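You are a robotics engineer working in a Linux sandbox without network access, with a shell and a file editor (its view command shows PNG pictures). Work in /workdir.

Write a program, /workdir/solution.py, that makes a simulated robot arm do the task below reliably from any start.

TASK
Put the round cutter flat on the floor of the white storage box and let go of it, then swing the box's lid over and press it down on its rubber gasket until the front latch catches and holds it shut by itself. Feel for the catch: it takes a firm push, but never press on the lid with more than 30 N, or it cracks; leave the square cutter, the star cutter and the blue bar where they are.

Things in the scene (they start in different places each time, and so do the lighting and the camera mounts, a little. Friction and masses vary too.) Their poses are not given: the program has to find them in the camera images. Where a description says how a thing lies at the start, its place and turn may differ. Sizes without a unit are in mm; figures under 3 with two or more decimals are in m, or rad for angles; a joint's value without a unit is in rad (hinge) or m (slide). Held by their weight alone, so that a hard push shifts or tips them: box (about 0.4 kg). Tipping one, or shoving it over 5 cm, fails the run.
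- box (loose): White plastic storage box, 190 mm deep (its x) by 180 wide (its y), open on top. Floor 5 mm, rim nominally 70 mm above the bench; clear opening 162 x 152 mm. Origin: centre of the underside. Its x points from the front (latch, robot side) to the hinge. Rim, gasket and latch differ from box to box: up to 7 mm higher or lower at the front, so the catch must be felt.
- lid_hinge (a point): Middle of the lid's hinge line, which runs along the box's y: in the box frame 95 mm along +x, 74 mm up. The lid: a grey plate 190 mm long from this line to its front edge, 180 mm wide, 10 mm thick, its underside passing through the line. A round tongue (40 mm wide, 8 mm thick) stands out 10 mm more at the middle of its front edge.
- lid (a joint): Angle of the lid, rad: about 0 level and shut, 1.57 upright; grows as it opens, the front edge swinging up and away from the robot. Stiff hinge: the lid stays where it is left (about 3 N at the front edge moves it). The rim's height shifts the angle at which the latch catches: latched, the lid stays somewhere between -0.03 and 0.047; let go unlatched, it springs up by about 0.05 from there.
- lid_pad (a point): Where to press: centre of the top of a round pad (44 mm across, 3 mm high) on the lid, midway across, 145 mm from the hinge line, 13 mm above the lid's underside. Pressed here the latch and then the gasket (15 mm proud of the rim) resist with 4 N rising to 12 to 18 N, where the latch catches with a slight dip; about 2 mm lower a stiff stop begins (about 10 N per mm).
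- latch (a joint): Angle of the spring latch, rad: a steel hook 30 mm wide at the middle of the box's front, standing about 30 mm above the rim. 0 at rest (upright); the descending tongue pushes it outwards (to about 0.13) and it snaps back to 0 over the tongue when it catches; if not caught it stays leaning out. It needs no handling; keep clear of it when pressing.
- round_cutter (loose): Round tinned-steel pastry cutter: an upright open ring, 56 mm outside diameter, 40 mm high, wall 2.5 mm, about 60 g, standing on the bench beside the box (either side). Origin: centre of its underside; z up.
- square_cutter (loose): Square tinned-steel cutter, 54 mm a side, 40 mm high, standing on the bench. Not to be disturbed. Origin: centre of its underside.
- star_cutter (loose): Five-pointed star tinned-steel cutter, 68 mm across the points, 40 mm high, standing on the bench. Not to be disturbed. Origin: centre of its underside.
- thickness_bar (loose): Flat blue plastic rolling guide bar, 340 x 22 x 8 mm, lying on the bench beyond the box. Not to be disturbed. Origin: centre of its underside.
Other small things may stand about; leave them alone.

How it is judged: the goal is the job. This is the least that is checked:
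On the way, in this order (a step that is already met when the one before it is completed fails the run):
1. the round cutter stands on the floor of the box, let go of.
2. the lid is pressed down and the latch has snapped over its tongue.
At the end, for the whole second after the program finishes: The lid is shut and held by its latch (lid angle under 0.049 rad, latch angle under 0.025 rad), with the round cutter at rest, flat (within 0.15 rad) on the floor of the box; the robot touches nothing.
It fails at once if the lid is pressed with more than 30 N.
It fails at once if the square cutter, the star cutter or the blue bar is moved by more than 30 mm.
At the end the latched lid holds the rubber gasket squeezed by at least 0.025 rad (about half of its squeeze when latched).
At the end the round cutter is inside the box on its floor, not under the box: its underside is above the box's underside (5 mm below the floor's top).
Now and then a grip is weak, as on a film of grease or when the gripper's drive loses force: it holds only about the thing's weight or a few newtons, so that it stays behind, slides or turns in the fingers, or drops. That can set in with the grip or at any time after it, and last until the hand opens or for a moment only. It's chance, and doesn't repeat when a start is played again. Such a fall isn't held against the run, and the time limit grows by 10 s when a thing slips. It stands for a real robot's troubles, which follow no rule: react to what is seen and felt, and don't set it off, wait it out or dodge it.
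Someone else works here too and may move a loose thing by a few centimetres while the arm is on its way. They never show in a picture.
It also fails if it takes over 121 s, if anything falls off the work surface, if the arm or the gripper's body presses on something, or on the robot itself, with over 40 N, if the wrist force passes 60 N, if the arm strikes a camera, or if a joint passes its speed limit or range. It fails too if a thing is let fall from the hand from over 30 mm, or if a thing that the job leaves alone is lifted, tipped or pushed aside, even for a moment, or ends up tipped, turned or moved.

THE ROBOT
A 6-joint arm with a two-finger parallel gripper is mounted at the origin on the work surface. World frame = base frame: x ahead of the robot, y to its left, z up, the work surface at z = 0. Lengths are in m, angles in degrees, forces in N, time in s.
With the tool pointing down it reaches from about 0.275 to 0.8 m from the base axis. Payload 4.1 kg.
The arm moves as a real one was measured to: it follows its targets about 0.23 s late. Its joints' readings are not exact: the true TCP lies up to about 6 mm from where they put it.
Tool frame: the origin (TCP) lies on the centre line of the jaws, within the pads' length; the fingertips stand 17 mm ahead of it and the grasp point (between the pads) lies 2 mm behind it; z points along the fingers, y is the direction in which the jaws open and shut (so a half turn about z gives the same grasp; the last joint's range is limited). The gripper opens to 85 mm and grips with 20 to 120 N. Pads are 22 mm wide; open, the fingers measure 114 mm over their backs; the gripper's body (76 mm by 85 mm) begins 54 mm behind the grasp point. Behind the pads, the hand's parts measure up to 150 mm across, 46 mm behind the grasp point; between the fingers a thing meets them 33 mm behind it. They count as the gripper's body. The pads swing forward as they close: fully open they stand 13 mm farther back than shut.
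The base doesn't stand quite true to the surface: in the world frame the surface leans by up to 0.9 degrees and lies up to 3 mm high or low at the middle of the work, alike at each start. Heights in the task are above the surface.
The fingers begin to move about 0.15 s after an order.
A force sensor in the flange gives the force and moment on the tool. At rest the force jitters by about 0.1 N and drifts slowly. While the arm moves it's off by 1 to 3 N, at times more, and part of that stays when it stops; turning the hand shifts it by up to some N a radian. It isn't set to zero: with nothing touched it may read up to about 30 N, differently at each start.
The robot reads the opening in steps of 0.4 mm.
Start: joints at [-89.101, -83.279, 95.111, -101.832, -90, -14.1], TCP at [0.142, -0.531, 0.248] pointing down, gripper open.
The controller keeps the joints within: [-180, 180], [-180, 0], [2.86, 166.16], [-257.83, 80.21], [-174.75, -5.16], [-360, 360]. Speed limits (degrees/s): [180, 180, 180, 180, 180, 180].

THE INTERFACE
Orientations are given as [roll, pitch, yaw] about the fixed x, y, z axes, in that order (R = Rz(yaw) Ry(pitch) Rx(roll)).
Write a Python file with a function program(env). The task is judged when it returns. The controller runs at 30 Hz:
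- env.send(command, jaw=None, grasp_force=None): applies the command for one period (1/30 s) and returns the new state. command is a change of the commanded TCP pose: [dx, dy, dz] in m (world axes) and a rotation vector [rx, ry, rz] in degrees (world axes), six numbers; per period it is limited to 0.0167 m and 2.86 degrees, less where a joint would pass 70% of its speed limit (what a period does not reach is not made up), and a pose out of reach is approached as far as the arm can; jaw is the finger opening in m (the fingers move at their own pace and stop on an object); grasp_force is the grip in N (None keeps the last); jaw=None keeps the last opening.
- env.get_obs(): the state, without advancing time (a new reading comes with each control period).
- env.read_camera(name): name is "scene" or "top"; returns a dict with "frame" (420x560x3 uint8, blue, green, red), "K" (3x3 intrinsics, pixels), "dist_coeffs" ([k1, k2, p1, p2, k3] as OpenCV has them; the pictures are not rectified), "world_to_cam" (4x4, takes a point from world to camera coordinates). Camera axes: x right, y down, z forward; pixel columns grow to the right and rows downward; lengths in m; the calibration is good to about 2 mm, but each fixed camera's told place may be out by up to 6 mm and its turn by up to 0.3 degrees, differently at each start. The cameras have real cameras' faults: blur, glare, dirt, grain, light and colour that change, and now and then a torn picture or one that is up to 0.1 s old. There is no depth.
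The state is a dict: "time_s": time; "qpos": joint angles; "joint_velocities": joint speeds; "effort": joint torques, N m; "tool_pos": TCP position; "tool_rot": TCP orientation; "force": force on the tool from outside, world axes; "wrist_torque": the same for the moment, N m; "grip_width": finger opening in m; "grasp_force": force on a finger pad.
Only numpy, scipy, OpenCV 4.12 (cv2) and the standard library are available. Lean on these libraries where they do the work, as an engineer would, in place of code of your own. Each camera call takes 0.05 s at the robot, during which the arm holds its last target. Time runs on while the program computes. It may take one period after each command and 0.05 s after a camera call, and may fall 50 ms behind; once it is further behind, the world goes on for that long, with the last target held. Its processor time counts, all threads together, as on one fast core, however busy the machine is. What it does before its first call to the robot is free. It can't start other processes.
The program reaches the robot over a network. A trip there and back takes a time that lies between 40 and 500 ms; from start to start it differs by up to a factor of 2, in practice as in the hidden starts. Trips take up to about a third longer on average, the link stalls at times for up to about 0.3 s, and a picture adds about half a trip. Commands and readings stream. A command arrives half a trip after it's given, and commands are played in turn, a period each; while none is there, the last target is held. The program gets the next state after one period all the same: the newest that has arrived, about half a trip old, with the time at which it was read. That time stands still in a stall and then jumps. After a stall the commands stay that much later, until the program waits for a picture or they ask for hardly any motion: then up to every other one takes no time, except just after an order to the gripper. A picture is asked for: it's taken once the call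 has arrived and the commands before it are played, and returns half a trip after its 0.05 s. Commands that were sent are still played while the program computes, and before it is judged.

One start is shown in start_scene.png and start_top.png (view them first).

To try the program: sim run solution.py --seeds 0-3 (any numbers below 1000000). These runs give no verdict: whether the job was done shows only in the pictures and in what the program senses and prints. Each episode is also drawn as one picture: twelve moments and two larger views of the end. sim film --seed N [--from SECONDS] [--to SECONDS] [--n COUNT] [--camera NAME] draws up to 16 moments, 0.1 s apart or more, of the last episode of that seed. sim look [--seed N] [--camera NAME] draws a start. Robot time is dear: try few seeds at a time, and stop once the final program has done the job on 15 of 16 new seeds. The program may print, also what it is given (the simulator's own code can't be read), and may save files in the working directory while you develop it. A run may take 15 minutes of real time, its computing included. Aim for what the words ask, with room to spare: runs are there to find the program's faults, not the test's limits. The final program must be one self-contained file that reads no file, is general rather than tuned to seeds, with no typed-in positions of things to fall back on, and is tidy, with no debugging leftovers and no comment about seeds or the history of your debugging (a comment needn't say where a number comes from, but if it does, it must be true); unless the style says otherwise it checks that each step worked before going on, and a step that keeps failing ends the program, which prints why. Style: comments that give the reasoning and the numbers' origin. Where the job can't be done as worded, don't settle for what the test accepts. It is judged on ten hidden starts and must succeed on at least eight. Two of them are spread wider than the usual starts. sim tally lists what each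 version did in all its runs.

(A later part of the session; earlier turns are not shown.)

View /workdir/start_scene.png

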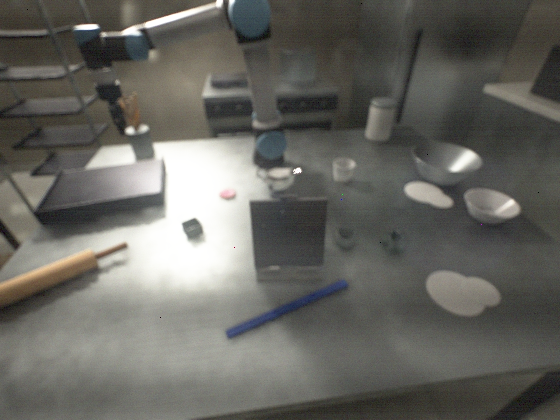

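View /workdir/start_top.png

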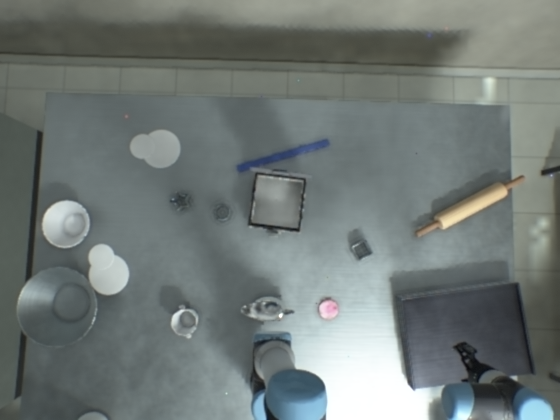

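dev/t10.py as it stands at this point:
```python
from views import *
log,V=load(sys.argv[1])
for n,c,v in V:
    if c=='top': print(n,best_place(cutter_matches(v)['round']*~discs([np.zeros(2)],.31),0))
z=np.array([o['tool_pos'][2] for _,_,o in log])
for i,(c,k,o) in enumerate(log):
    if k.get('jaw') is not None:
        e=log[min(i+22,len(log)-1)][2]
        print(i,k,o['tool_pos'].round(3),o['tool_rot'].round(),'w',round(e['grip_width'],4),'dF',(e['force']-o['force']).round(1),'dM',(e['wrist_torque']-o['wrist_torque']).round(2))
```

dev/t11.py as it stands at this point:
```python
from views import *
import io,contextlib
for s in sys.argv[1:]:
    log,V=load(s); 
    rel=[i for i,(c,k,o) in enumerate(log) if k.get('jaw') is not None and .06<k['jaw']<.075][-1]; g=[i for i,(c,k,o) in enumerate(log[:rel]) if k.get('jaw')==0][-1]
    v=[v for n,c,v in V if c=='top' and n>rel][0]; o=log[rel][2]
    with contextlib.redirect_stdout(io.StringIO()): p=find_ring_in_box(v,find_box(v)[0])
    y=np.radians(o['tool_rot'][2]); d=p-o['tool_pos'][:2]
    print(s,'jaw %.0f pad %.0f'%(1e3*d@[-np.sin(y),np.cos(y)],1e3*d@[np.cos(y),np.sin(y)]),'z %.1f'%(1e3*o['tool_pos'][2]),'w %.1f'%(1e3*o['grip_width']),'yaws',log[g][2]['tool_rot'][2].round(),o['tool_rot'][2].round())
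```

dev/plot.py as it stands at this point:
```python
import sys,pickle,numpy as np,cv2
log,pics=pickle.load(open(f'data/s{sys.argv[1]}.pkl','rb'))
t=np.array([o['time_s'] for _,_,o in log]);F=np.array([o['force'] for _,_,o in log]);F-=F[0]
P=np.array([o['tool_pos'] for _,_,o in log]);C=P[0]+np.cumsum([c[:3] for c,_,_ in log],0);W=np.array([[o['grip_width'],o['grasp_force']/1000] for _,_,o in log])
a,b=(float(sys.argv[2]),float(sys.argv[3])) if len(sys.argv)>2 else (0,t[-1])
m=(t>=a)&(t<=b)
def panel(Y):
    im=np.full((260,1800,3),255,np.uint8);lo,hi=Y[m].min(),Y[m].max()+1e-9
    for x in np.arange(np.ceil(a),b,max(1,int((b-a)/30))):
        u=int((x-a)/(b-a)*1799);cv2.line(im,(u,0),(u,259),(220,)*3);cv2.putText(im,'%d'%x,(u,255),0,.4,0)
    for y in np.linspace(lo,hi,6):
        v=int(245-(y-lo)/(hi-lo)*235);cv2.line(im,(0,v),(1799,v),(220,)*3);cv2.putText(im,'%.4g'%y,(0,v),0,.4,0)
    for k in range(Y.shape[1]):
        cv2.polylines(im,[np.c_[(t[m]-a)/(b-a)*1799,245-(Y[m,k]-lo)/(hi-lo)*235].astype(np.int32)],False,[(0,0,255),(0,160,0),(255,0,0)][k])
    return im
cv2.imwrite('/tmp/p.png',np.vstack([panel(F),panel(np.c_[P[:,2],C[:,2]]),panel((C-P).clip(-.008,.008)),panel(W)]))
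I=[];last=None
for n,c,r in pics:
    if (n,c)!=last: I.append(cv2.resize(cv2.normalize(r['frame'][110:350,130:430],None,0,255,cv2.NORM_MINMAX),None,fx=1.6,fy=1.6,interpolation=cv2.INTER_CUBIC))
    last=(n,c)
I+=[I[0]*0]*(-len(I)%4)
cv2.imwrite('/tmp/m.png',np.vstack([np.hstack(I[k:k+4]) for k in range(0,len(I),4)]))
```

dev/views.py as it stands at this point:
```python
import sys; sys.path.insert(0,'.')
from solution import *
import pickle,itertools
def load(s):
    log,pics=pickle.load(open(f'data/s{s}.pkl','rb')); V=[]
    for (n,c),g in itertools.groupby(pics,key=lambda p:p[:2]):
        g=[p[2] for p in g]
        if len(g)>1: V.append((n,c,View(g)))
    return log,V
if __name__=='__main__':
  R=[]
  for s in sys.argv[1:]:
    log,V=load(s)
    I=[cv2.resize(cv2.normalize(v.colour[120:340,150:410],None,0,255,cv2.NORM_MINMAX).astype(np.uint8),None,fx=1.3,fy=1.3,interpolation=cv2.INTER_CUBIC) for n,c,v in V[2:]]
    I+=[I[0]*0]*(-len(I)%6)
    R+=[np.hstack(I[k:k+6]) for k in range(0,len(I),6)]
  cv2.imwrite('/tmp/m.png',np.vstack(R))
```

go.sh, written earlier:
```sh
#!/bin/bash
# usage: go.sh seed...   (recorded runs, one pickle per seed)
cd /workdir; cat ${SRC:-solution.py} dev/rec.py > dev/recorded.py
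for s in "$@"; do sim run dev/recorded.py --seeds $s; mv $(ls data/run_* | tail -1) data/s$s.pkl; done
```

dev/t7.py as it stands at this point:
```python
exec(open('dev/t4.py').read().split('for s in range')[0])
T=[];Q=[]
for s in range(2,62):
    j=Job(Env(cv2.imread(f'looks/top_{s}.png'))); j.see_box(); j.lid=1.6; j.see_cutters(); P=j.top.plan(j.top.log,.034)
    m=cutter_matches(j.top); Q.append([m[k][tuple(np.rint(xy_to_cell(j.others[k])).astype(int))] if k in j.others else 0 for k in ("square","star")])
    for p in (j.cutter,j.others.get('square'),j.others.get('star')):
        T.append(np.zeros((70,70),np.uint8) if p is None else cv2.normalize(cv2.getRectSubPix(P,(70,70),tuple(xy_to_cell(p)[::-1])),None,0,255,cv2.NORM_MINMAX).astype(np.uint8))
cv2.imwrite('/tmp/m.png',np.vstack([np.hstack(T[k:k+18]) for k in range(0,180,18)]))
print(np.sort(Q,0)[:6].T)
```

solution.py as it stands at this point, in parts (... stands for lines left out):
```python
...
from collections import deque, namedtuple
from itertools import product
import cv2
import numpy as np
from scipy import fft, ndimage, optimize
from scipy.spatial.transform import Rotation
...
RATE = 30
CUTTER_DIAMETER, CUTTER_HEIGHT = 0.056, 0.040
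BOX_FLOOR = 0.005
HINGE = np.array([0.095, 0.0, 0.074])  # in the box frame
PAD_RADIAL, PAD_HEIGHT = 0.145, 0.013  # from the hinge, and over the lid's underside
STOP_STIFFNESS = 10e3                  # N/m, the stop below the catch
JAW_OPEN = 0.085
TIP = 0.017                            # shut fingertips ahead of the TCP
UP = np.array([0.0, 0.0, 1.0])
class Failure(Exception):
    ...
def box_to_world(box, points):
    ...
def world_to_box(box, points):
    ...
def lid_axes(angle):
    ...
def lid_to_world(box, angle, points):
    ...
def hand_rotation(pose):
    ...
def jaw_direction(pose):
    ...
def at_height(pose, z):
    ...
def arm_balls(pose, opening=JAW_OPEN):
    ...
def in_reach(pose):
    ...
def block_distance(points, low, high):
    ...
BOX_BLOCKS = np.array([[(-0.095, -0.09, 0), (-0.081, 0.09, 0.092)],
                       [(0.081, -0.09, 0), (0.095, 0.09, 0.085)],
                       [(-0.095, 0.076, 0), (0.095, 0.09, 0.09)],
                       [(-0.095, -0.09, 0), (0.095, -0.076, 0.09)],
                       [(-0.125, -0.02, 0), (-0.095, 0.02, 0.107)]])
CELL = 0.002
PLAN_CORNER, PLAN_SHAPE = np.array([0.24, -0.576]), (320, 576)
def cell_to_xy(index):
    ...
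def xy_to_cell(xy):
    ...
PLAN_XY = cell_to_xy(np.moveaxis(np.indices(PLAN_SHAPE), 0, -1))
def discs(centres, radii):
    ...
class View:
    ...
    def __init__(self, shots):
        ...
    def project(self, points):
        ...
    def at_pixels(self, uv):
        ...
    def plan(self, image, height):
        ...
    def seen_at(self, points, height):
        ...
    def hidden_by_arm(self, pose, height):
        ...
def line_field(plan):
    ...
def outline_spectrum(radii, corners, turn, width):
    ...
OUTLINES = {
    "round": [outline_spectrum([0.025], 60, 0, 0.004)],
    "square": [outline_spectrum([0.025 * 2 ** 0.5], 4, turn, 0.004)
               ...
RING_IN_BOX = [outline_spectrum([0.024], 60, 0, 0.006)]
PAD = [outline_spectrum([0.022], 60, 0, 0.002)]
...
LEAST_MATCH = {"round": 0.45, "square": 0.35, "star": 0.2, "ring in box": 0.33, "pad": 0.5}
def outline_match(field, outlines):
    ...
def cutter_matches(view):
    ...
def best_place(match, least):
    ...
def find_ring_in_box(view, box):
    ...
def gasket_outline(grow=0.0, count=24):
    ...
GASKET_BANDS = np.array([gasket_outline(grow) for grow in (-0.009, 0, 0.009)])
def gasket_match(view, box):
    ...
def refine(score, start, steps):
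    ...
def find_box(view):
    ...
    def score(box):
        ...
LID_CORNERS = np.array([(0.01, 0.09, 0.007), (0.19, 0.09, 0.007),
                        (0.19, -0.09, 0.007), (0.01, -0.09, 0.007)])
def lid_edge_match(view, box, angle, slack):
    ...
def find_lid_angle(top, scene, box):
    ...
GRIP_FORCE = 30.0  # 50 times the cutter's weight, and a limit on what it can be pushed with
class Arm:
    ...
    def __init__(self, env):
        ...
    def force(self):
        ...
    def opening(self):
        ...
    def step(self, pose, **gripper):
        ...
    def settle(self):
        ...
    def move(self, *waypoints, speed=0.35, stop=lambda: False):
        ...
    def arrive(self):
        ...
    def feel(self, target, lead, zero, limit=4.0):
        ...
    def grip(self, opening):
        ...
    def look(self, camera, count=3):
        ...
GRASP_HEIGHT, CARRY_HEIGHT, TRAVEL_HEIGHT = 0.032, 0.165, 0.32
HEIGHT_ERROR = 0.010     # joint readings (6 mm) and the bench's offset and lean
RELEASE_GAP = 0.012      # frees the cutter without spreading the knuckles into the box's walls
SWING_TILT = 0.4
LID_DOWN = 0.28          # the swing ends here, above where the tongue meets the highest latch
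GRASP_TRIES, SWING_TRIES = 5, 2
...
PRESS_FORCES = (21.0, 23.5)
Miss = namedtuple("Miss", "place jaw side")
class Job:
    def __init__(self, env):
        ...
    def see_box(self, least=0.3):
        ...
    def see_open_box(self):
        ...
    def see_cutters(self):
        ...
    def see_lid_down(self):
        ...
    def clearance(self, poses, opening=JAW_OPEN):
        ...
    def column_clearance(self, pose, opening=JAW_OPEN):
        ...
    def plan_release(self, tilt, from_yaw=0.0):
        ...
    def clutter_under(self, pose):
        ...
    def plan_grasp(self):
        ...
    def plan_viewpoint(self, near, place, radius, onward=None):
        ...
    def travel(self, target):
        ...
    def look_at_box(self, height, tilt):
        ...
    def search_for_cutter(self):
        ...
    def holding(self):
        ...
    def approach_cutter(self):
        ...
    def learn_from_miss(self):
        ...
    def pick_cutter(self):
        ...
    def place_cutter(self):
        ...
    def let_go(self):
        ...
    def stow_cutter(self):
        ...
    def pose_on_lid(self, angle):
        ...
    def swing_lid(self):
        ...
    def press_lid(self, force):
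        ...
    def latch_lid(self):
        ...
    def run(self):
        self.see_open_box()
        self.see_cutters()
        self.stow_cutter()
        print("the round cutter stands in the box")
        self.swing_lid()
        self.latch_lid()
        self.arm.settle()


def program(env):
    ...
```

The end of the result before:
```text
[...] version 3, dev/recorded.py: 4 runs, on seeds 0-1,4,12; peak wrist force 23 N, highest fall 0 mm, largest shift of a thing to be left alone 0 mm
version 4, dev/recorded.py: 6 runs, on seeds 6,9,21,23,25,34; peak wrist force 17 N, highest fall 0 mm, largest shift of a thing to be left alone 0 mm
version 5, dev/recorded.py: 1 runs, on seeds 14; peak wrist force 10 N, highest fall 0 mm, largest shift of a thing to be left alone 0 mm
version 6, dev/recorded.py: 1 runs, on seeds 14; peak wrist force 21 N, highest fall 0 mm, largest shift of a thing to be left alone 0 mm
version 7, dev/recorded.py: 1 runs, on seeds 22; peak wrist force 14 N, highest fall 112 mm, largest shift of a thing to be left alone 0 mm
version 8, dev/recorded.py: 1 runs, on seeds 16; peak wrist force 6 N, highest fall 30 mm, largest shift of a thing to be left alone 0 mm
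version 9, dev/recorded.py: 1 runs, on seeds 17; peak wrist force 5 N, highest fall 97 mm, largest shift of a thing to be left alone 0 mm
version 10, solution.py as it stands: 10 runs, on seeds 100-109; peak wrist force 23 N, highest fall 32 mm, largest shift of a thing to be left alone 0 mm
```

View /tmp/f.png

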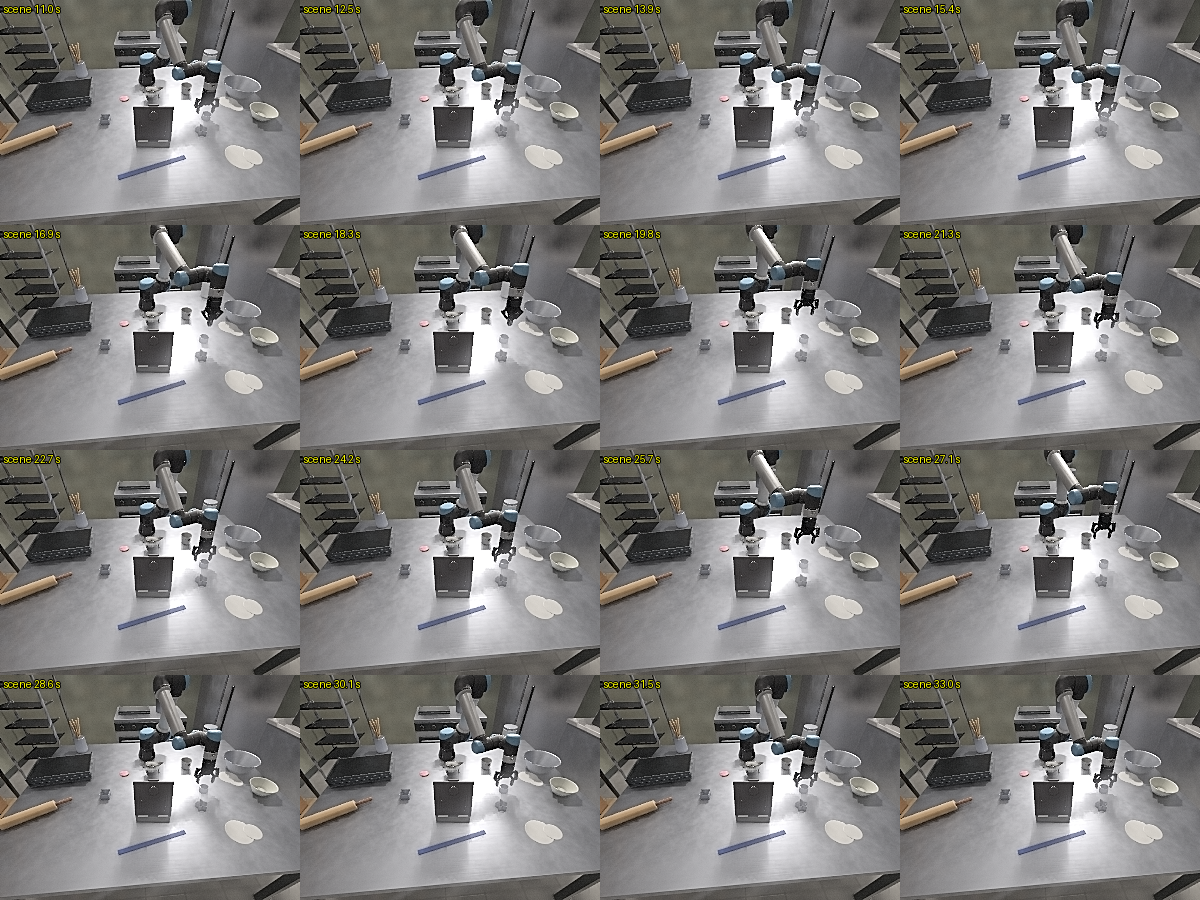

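```bash
cd /workdir; python3 - <<'E'
s=open('solution.py').read()
open('dev/stow.py','w').write(s.replace("        self.swing_lid()\n        self.latch_lid()\n",""))
E
SRC=dev/stow.py dev/go.sh 109; python3 dev/t10.py 109; python3 dev/t11.py 109; python3 dev/plot.py 109 8 40; sim tally | tail -1
```

View /tmp/p.png

```text
seed 109: ran (36.93 s, 0.88 s of it while the program computed)
  peaks (forces smoothed over 0.04 s; joint_speed as a share of its limit): {'wrist_N': 12.26, 'joint_speed': 0.37}
  printed:
    the round cutter stands in the box
    Done: the round cutter is in the box and the lid is latched.
seed 109 drawn, picture: /workdir/pics/film_29_109.png
1 run
0 [0.506 0.336]
147 [0.506 0.336]
375 [ 0.512 -0.302]
799 [ 0.62  -0.022]
323 {'jaw': 0.0, 'grasp_force': 30.0} [0.506 0.336 0.032] [180. -11.   0.] w 0.0541 dF [0.4 0.1 2.8] dM [ 0.05 -0.15 -0.01]
692 {'jaw': 0.06611500000000001, 'grasp_force': 30.0} [ 0.616 -0.017  0.037] [180. -11.  40.] w 0.066 dF [-0.8  0.3 -1.3] dM [0.05 0.22 0.02]
739 {'jaw': 0.085} [ 0.607 -0.017  0.16 ] [180. -11.  40.] w 0.0849 dF [-0.5  1.9 -1.5] dM [-0.04  0.05 -0.01]
109 jaw -5 pad -2 z 36.7 w 54.1 yaws 0.0 40.0
version 11, dev/recorded.py: 1 runs, on seeds 109; peak wrist force 12 N, highest fall 0 mm, largest shift of a thing to be left alone 0 mm
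```

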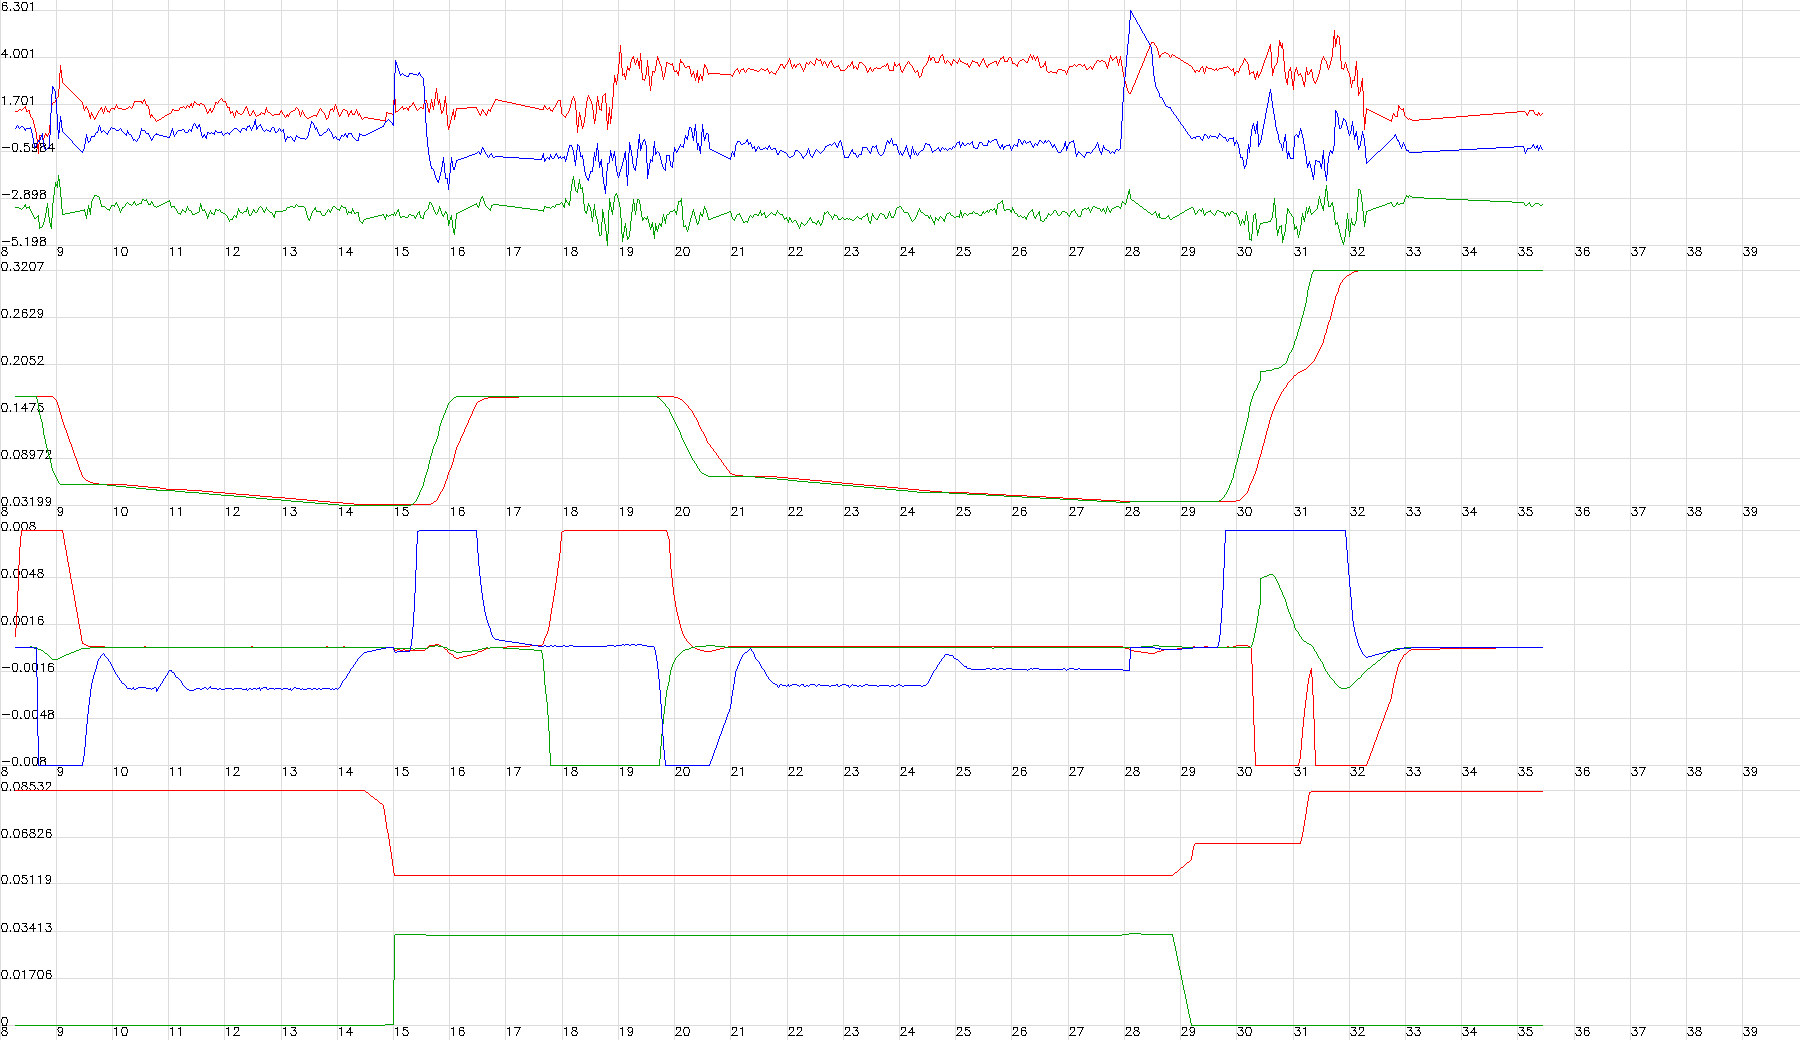

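```bash
cd /workdir; sim run solution.py --seeds 110-115 | grep -v "stands in the box\|stays down"; sim tally | tail -3
python3 - <<'E'
import cv2,glob,numpy as np
T=[]
for s in range(100,116):
    f=[p for p in glob.glob(f'pics/film_*_{s}.png') if not p.endswith('film_29_109.png')][0]
    im=cv2.imread(f)[675:,600:][130:370,130:490].copy(); cv2.putText(im,str(s),(4,18),0,.6,(0,255,255),2); T.append(cv2.resize(im,None,fx=1.3,fy=1.3))
cv2.imwrite('/tmp/m.png',np.vstack([np.hstack(T[k:k+4]) for k in range(0,16,4)]))
E
```

View /tmp/m.png

```text
seed 110: ran (65.77 s, 1.03 s of it while the program computed)
  peaks (forces smoothed over 0.04 s; joint_speed as a share of its limit): {'wrist_N': 22.17, 'joint_speed': 0.5}
  printed:
    Done: the round cutter is in the box and the lid is latched.
seed 111: ran (67.69 s, 1.14 s of it while the program computed)
  peaks (forces smoothed over 0.04 s; joint_speed as a share of its limit): {'wrist_N': 22.79, 'joint_speed': 0.42}
  printed:
    Done: the round cutter is in the box and the lid is latched.
seed 112: ran (69.38 s, 1.38 s of it while the program computed)
  peaks (forces smoothed over 0.04 s; joint_speed as a share of its limit): {'wrist_N': 22.95, 'joint_speed': 0.46}
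  printed:
    the cutter is not standing in the box
    Done: the round cutter is in the box and the lid is latched.
seed 113: ran (63.83 s, 1.09 s of it while the program computed)
  peaks (forces smoothed over 0.04 s; joint_speed as a share of its limit): {'wrist_N': 22.09, 'joint_speed': 0.57}
  printed:
    Done: the round cutter is in the box and the lid is latched.
seed 114: ran (79.13 s, 1.98 s of it while the program computed)
  peaks (forces smoothed over 0.04 s; joint_speed as a share of its limit): {'wrist_N': 22.02, 'joint_speed': 0.44}
  printed:
    the cutter slipped out on the way up
    Done: the round cutter is in the box and the lid is latched.
seed 115: ran (73.28 s, 1.38 s of it while the program computed)
  peaks (forces smoothed over 0.04 s; joint_speed as a share of its limit): {'wrist_N': 23.11, 'joint_speed': 0.52}
  printed:
    the cutter is not standing in the box
    the lid's pad does not show; going by the box's last pose
    Done: the round cutter is in the box and the lid is latched.
seed 110 drawn, picture: /workdir/pics/film_35_110.png
seed 111 drawn, picture: /workdir/pics/film_35_111.png
seed 112 drawn, picture: /workdir/pics/film_35_112.png
seed 113 drawn, picture: /workdir/pics/film_35_113.png
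seed 114 drawn, picture: /workdir/pics/film_35_114.png
seed 115 drawn, picture: /workdir/pics/film_35_115.png
6 run
version 9, dev/recorded.py: 1 runs, on seeds 17; peak wrist force 5 N, highest fall 97 mm, largest shift of a thing to be left alone 0 mm
version 10, solution.py as it stands: 16 runs, on seeds 100-115; peak wrist force 23 N, highest fall 32 mm, largest shift of a thing to be left alone 0 mm
version 11, dev/recorded.py: 1 runs, on seeds 109; peak wrist force 12 N, highest fall 0 mm, largest shift of a thing to be left alone 0 mm
```

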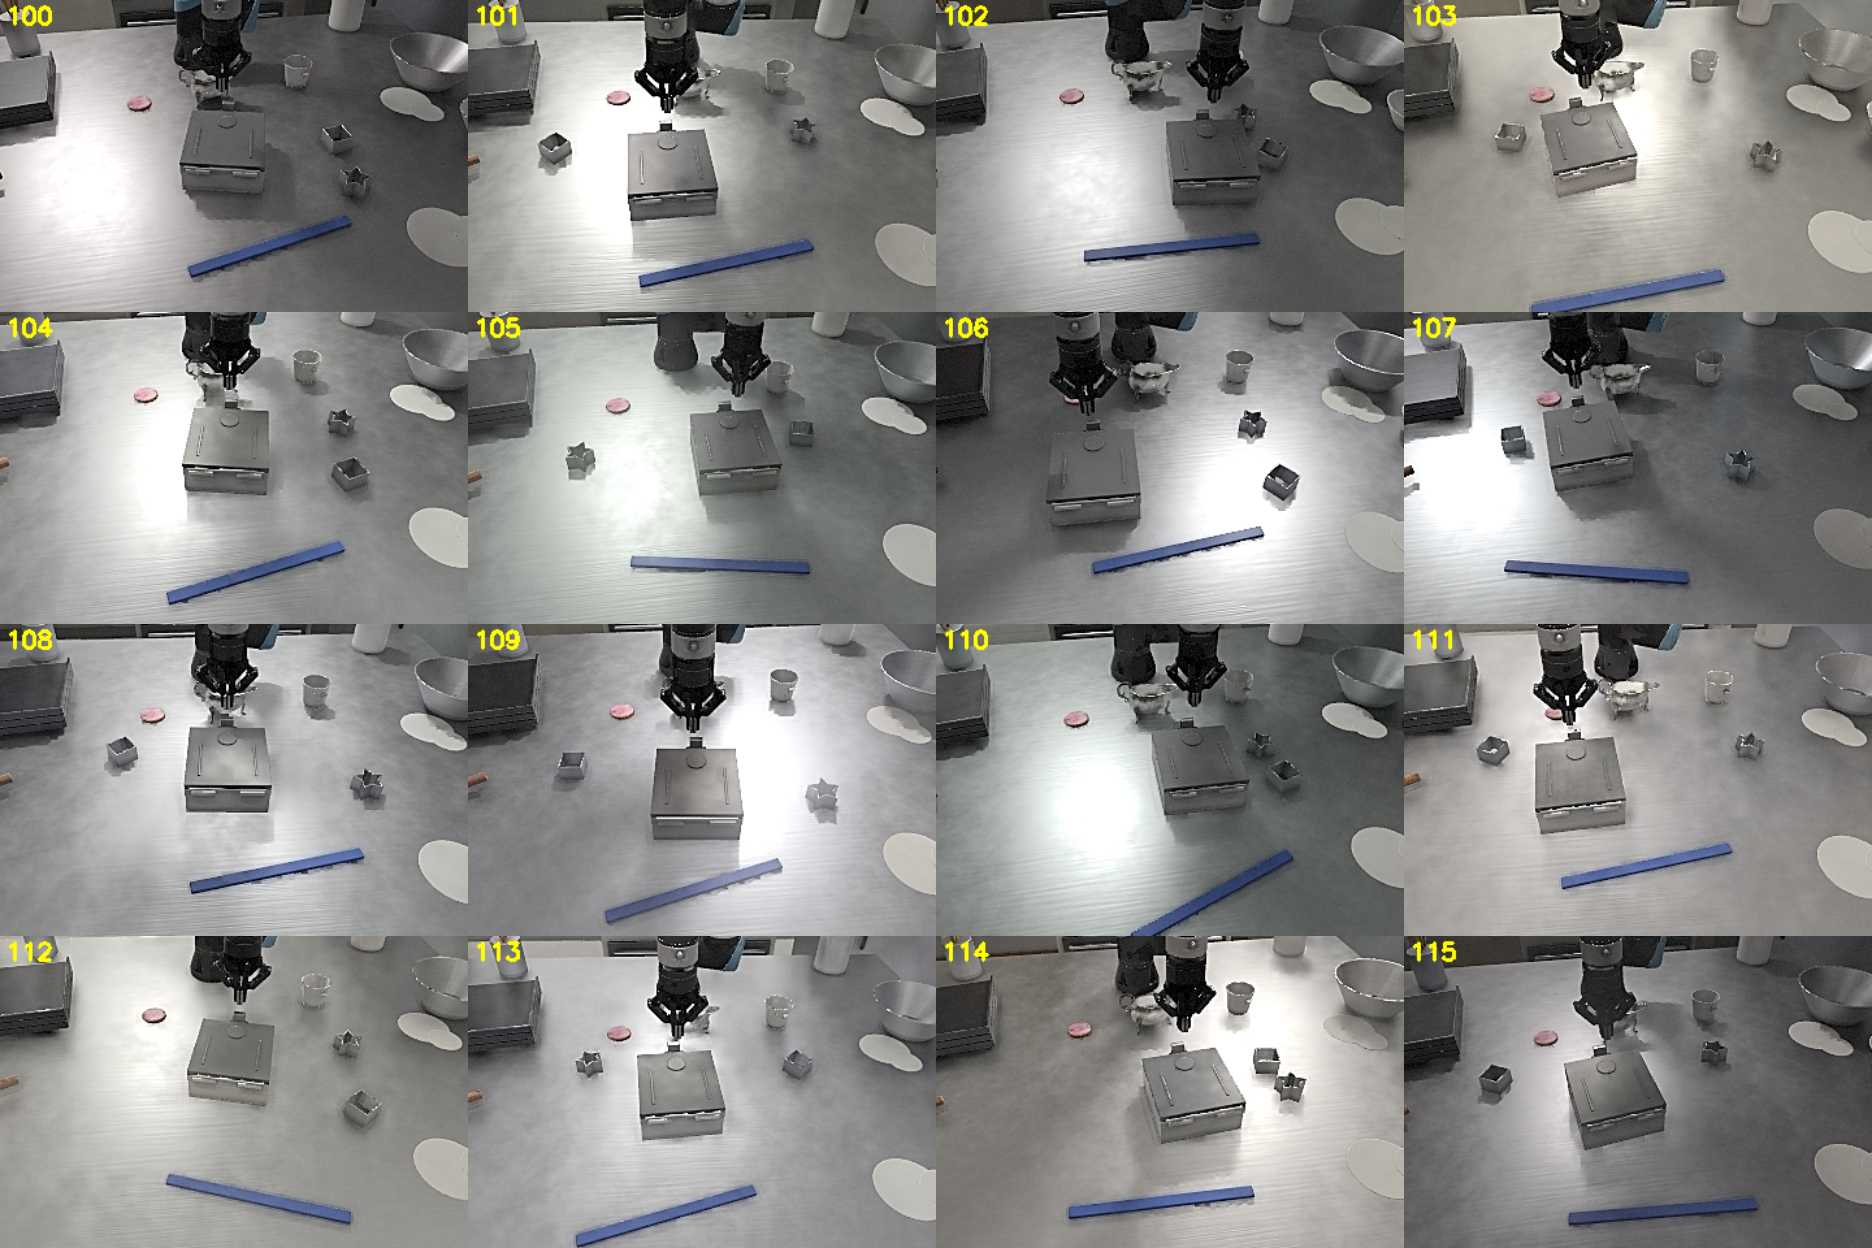

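```bash
cd /workdir; for s in 112 115; do p=$(sim film --seed $s --from 30 --to 42 --n 4 --camera top | awk '{print $2}'); cp $p /tmp/f$s.png; done
SRC=dev/stow.py dev/go.sh 112 115
cat > dev/t13.py <<'E'
from views import *
R=[]
for s in sys.argv[1:]:
    log,V=load(s); box,_=find_box(V[0][2]); row=[]
    l=np.abs(world_to_box(box,np.dstack([PLAN_XY,np.zeros(PLAN_SHAPE)]))); ins=(l[...,0]<.058)&(l[...,1]<.053)
    for n,c,v in V:
        if c!='top': continue
        P=v.plan(v.log,.034); m=(outline_match(line_field(P-cv2.GaussianBlur(P,(0,0),3)),RING_IN_BOX)*ins).max()
        im=cv2.resize(cv2.getRectSubPix(v.plan(v.colour,.034),(100,100),tuple(xy_to_cell(box[:2])[::-1])).clip(0,255).astype(np.uint8),None,fx=3,fy=3,interpolation=cv2.INTER_CUBIC)
        cv2.putText(im,f'{s} {m:.2f}',(4,18),0,.6,(0,0,255),2); row.append(im)
    R.append(np.hstack((row+[row[0]*0]*6)[:6]))
F=[cv2.imread(f'/tmp/f{s}.png') for s in (112,115)]; print(F[0].shape)
R+=[cv2.resize(f,(1800,int(f.shape[0]*1800/f.shape[1])),interpolation=cv2.INTER_CUBIC) for f in F]
cv2.imwrite('/tmp/m.png',np.vstack(R))
E
python3 dev/t13.py 112 115
```

View /tmp/m.png

```text
seed 112: ran (39.13 s, 1.25 s of it while the program computed)
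  peaks (forces smoothed over 0.04 s; joint_speed as a share of its limit): {'wrist_N': 15.48, 'joint_speed': 0.54}
  printed:
    the cutter is not standing in the box
    the round cutter stands in the box
    Done: the round cutter is in the box and the lid is latched.
seed 112 drawn, picture: /workdir/pics/film_36_112.png
1 run
seed 115: ran (57.22 s, 1.99 s of it while the program computed)
  peaks (forces smoothed over 0.04 s; joint_speed as a share of its limit): {'wrist_N': 14.12, 'joint_speed': 0.52}
  printed:
    the cutter is not standing in the box
    Stopped: cannot see the round cutter standing upright, on the bench or in the box.
seed 115 drawn, picture: /workdir/pics/film_37_115.png
1 run
(900, 1200, 3)
```

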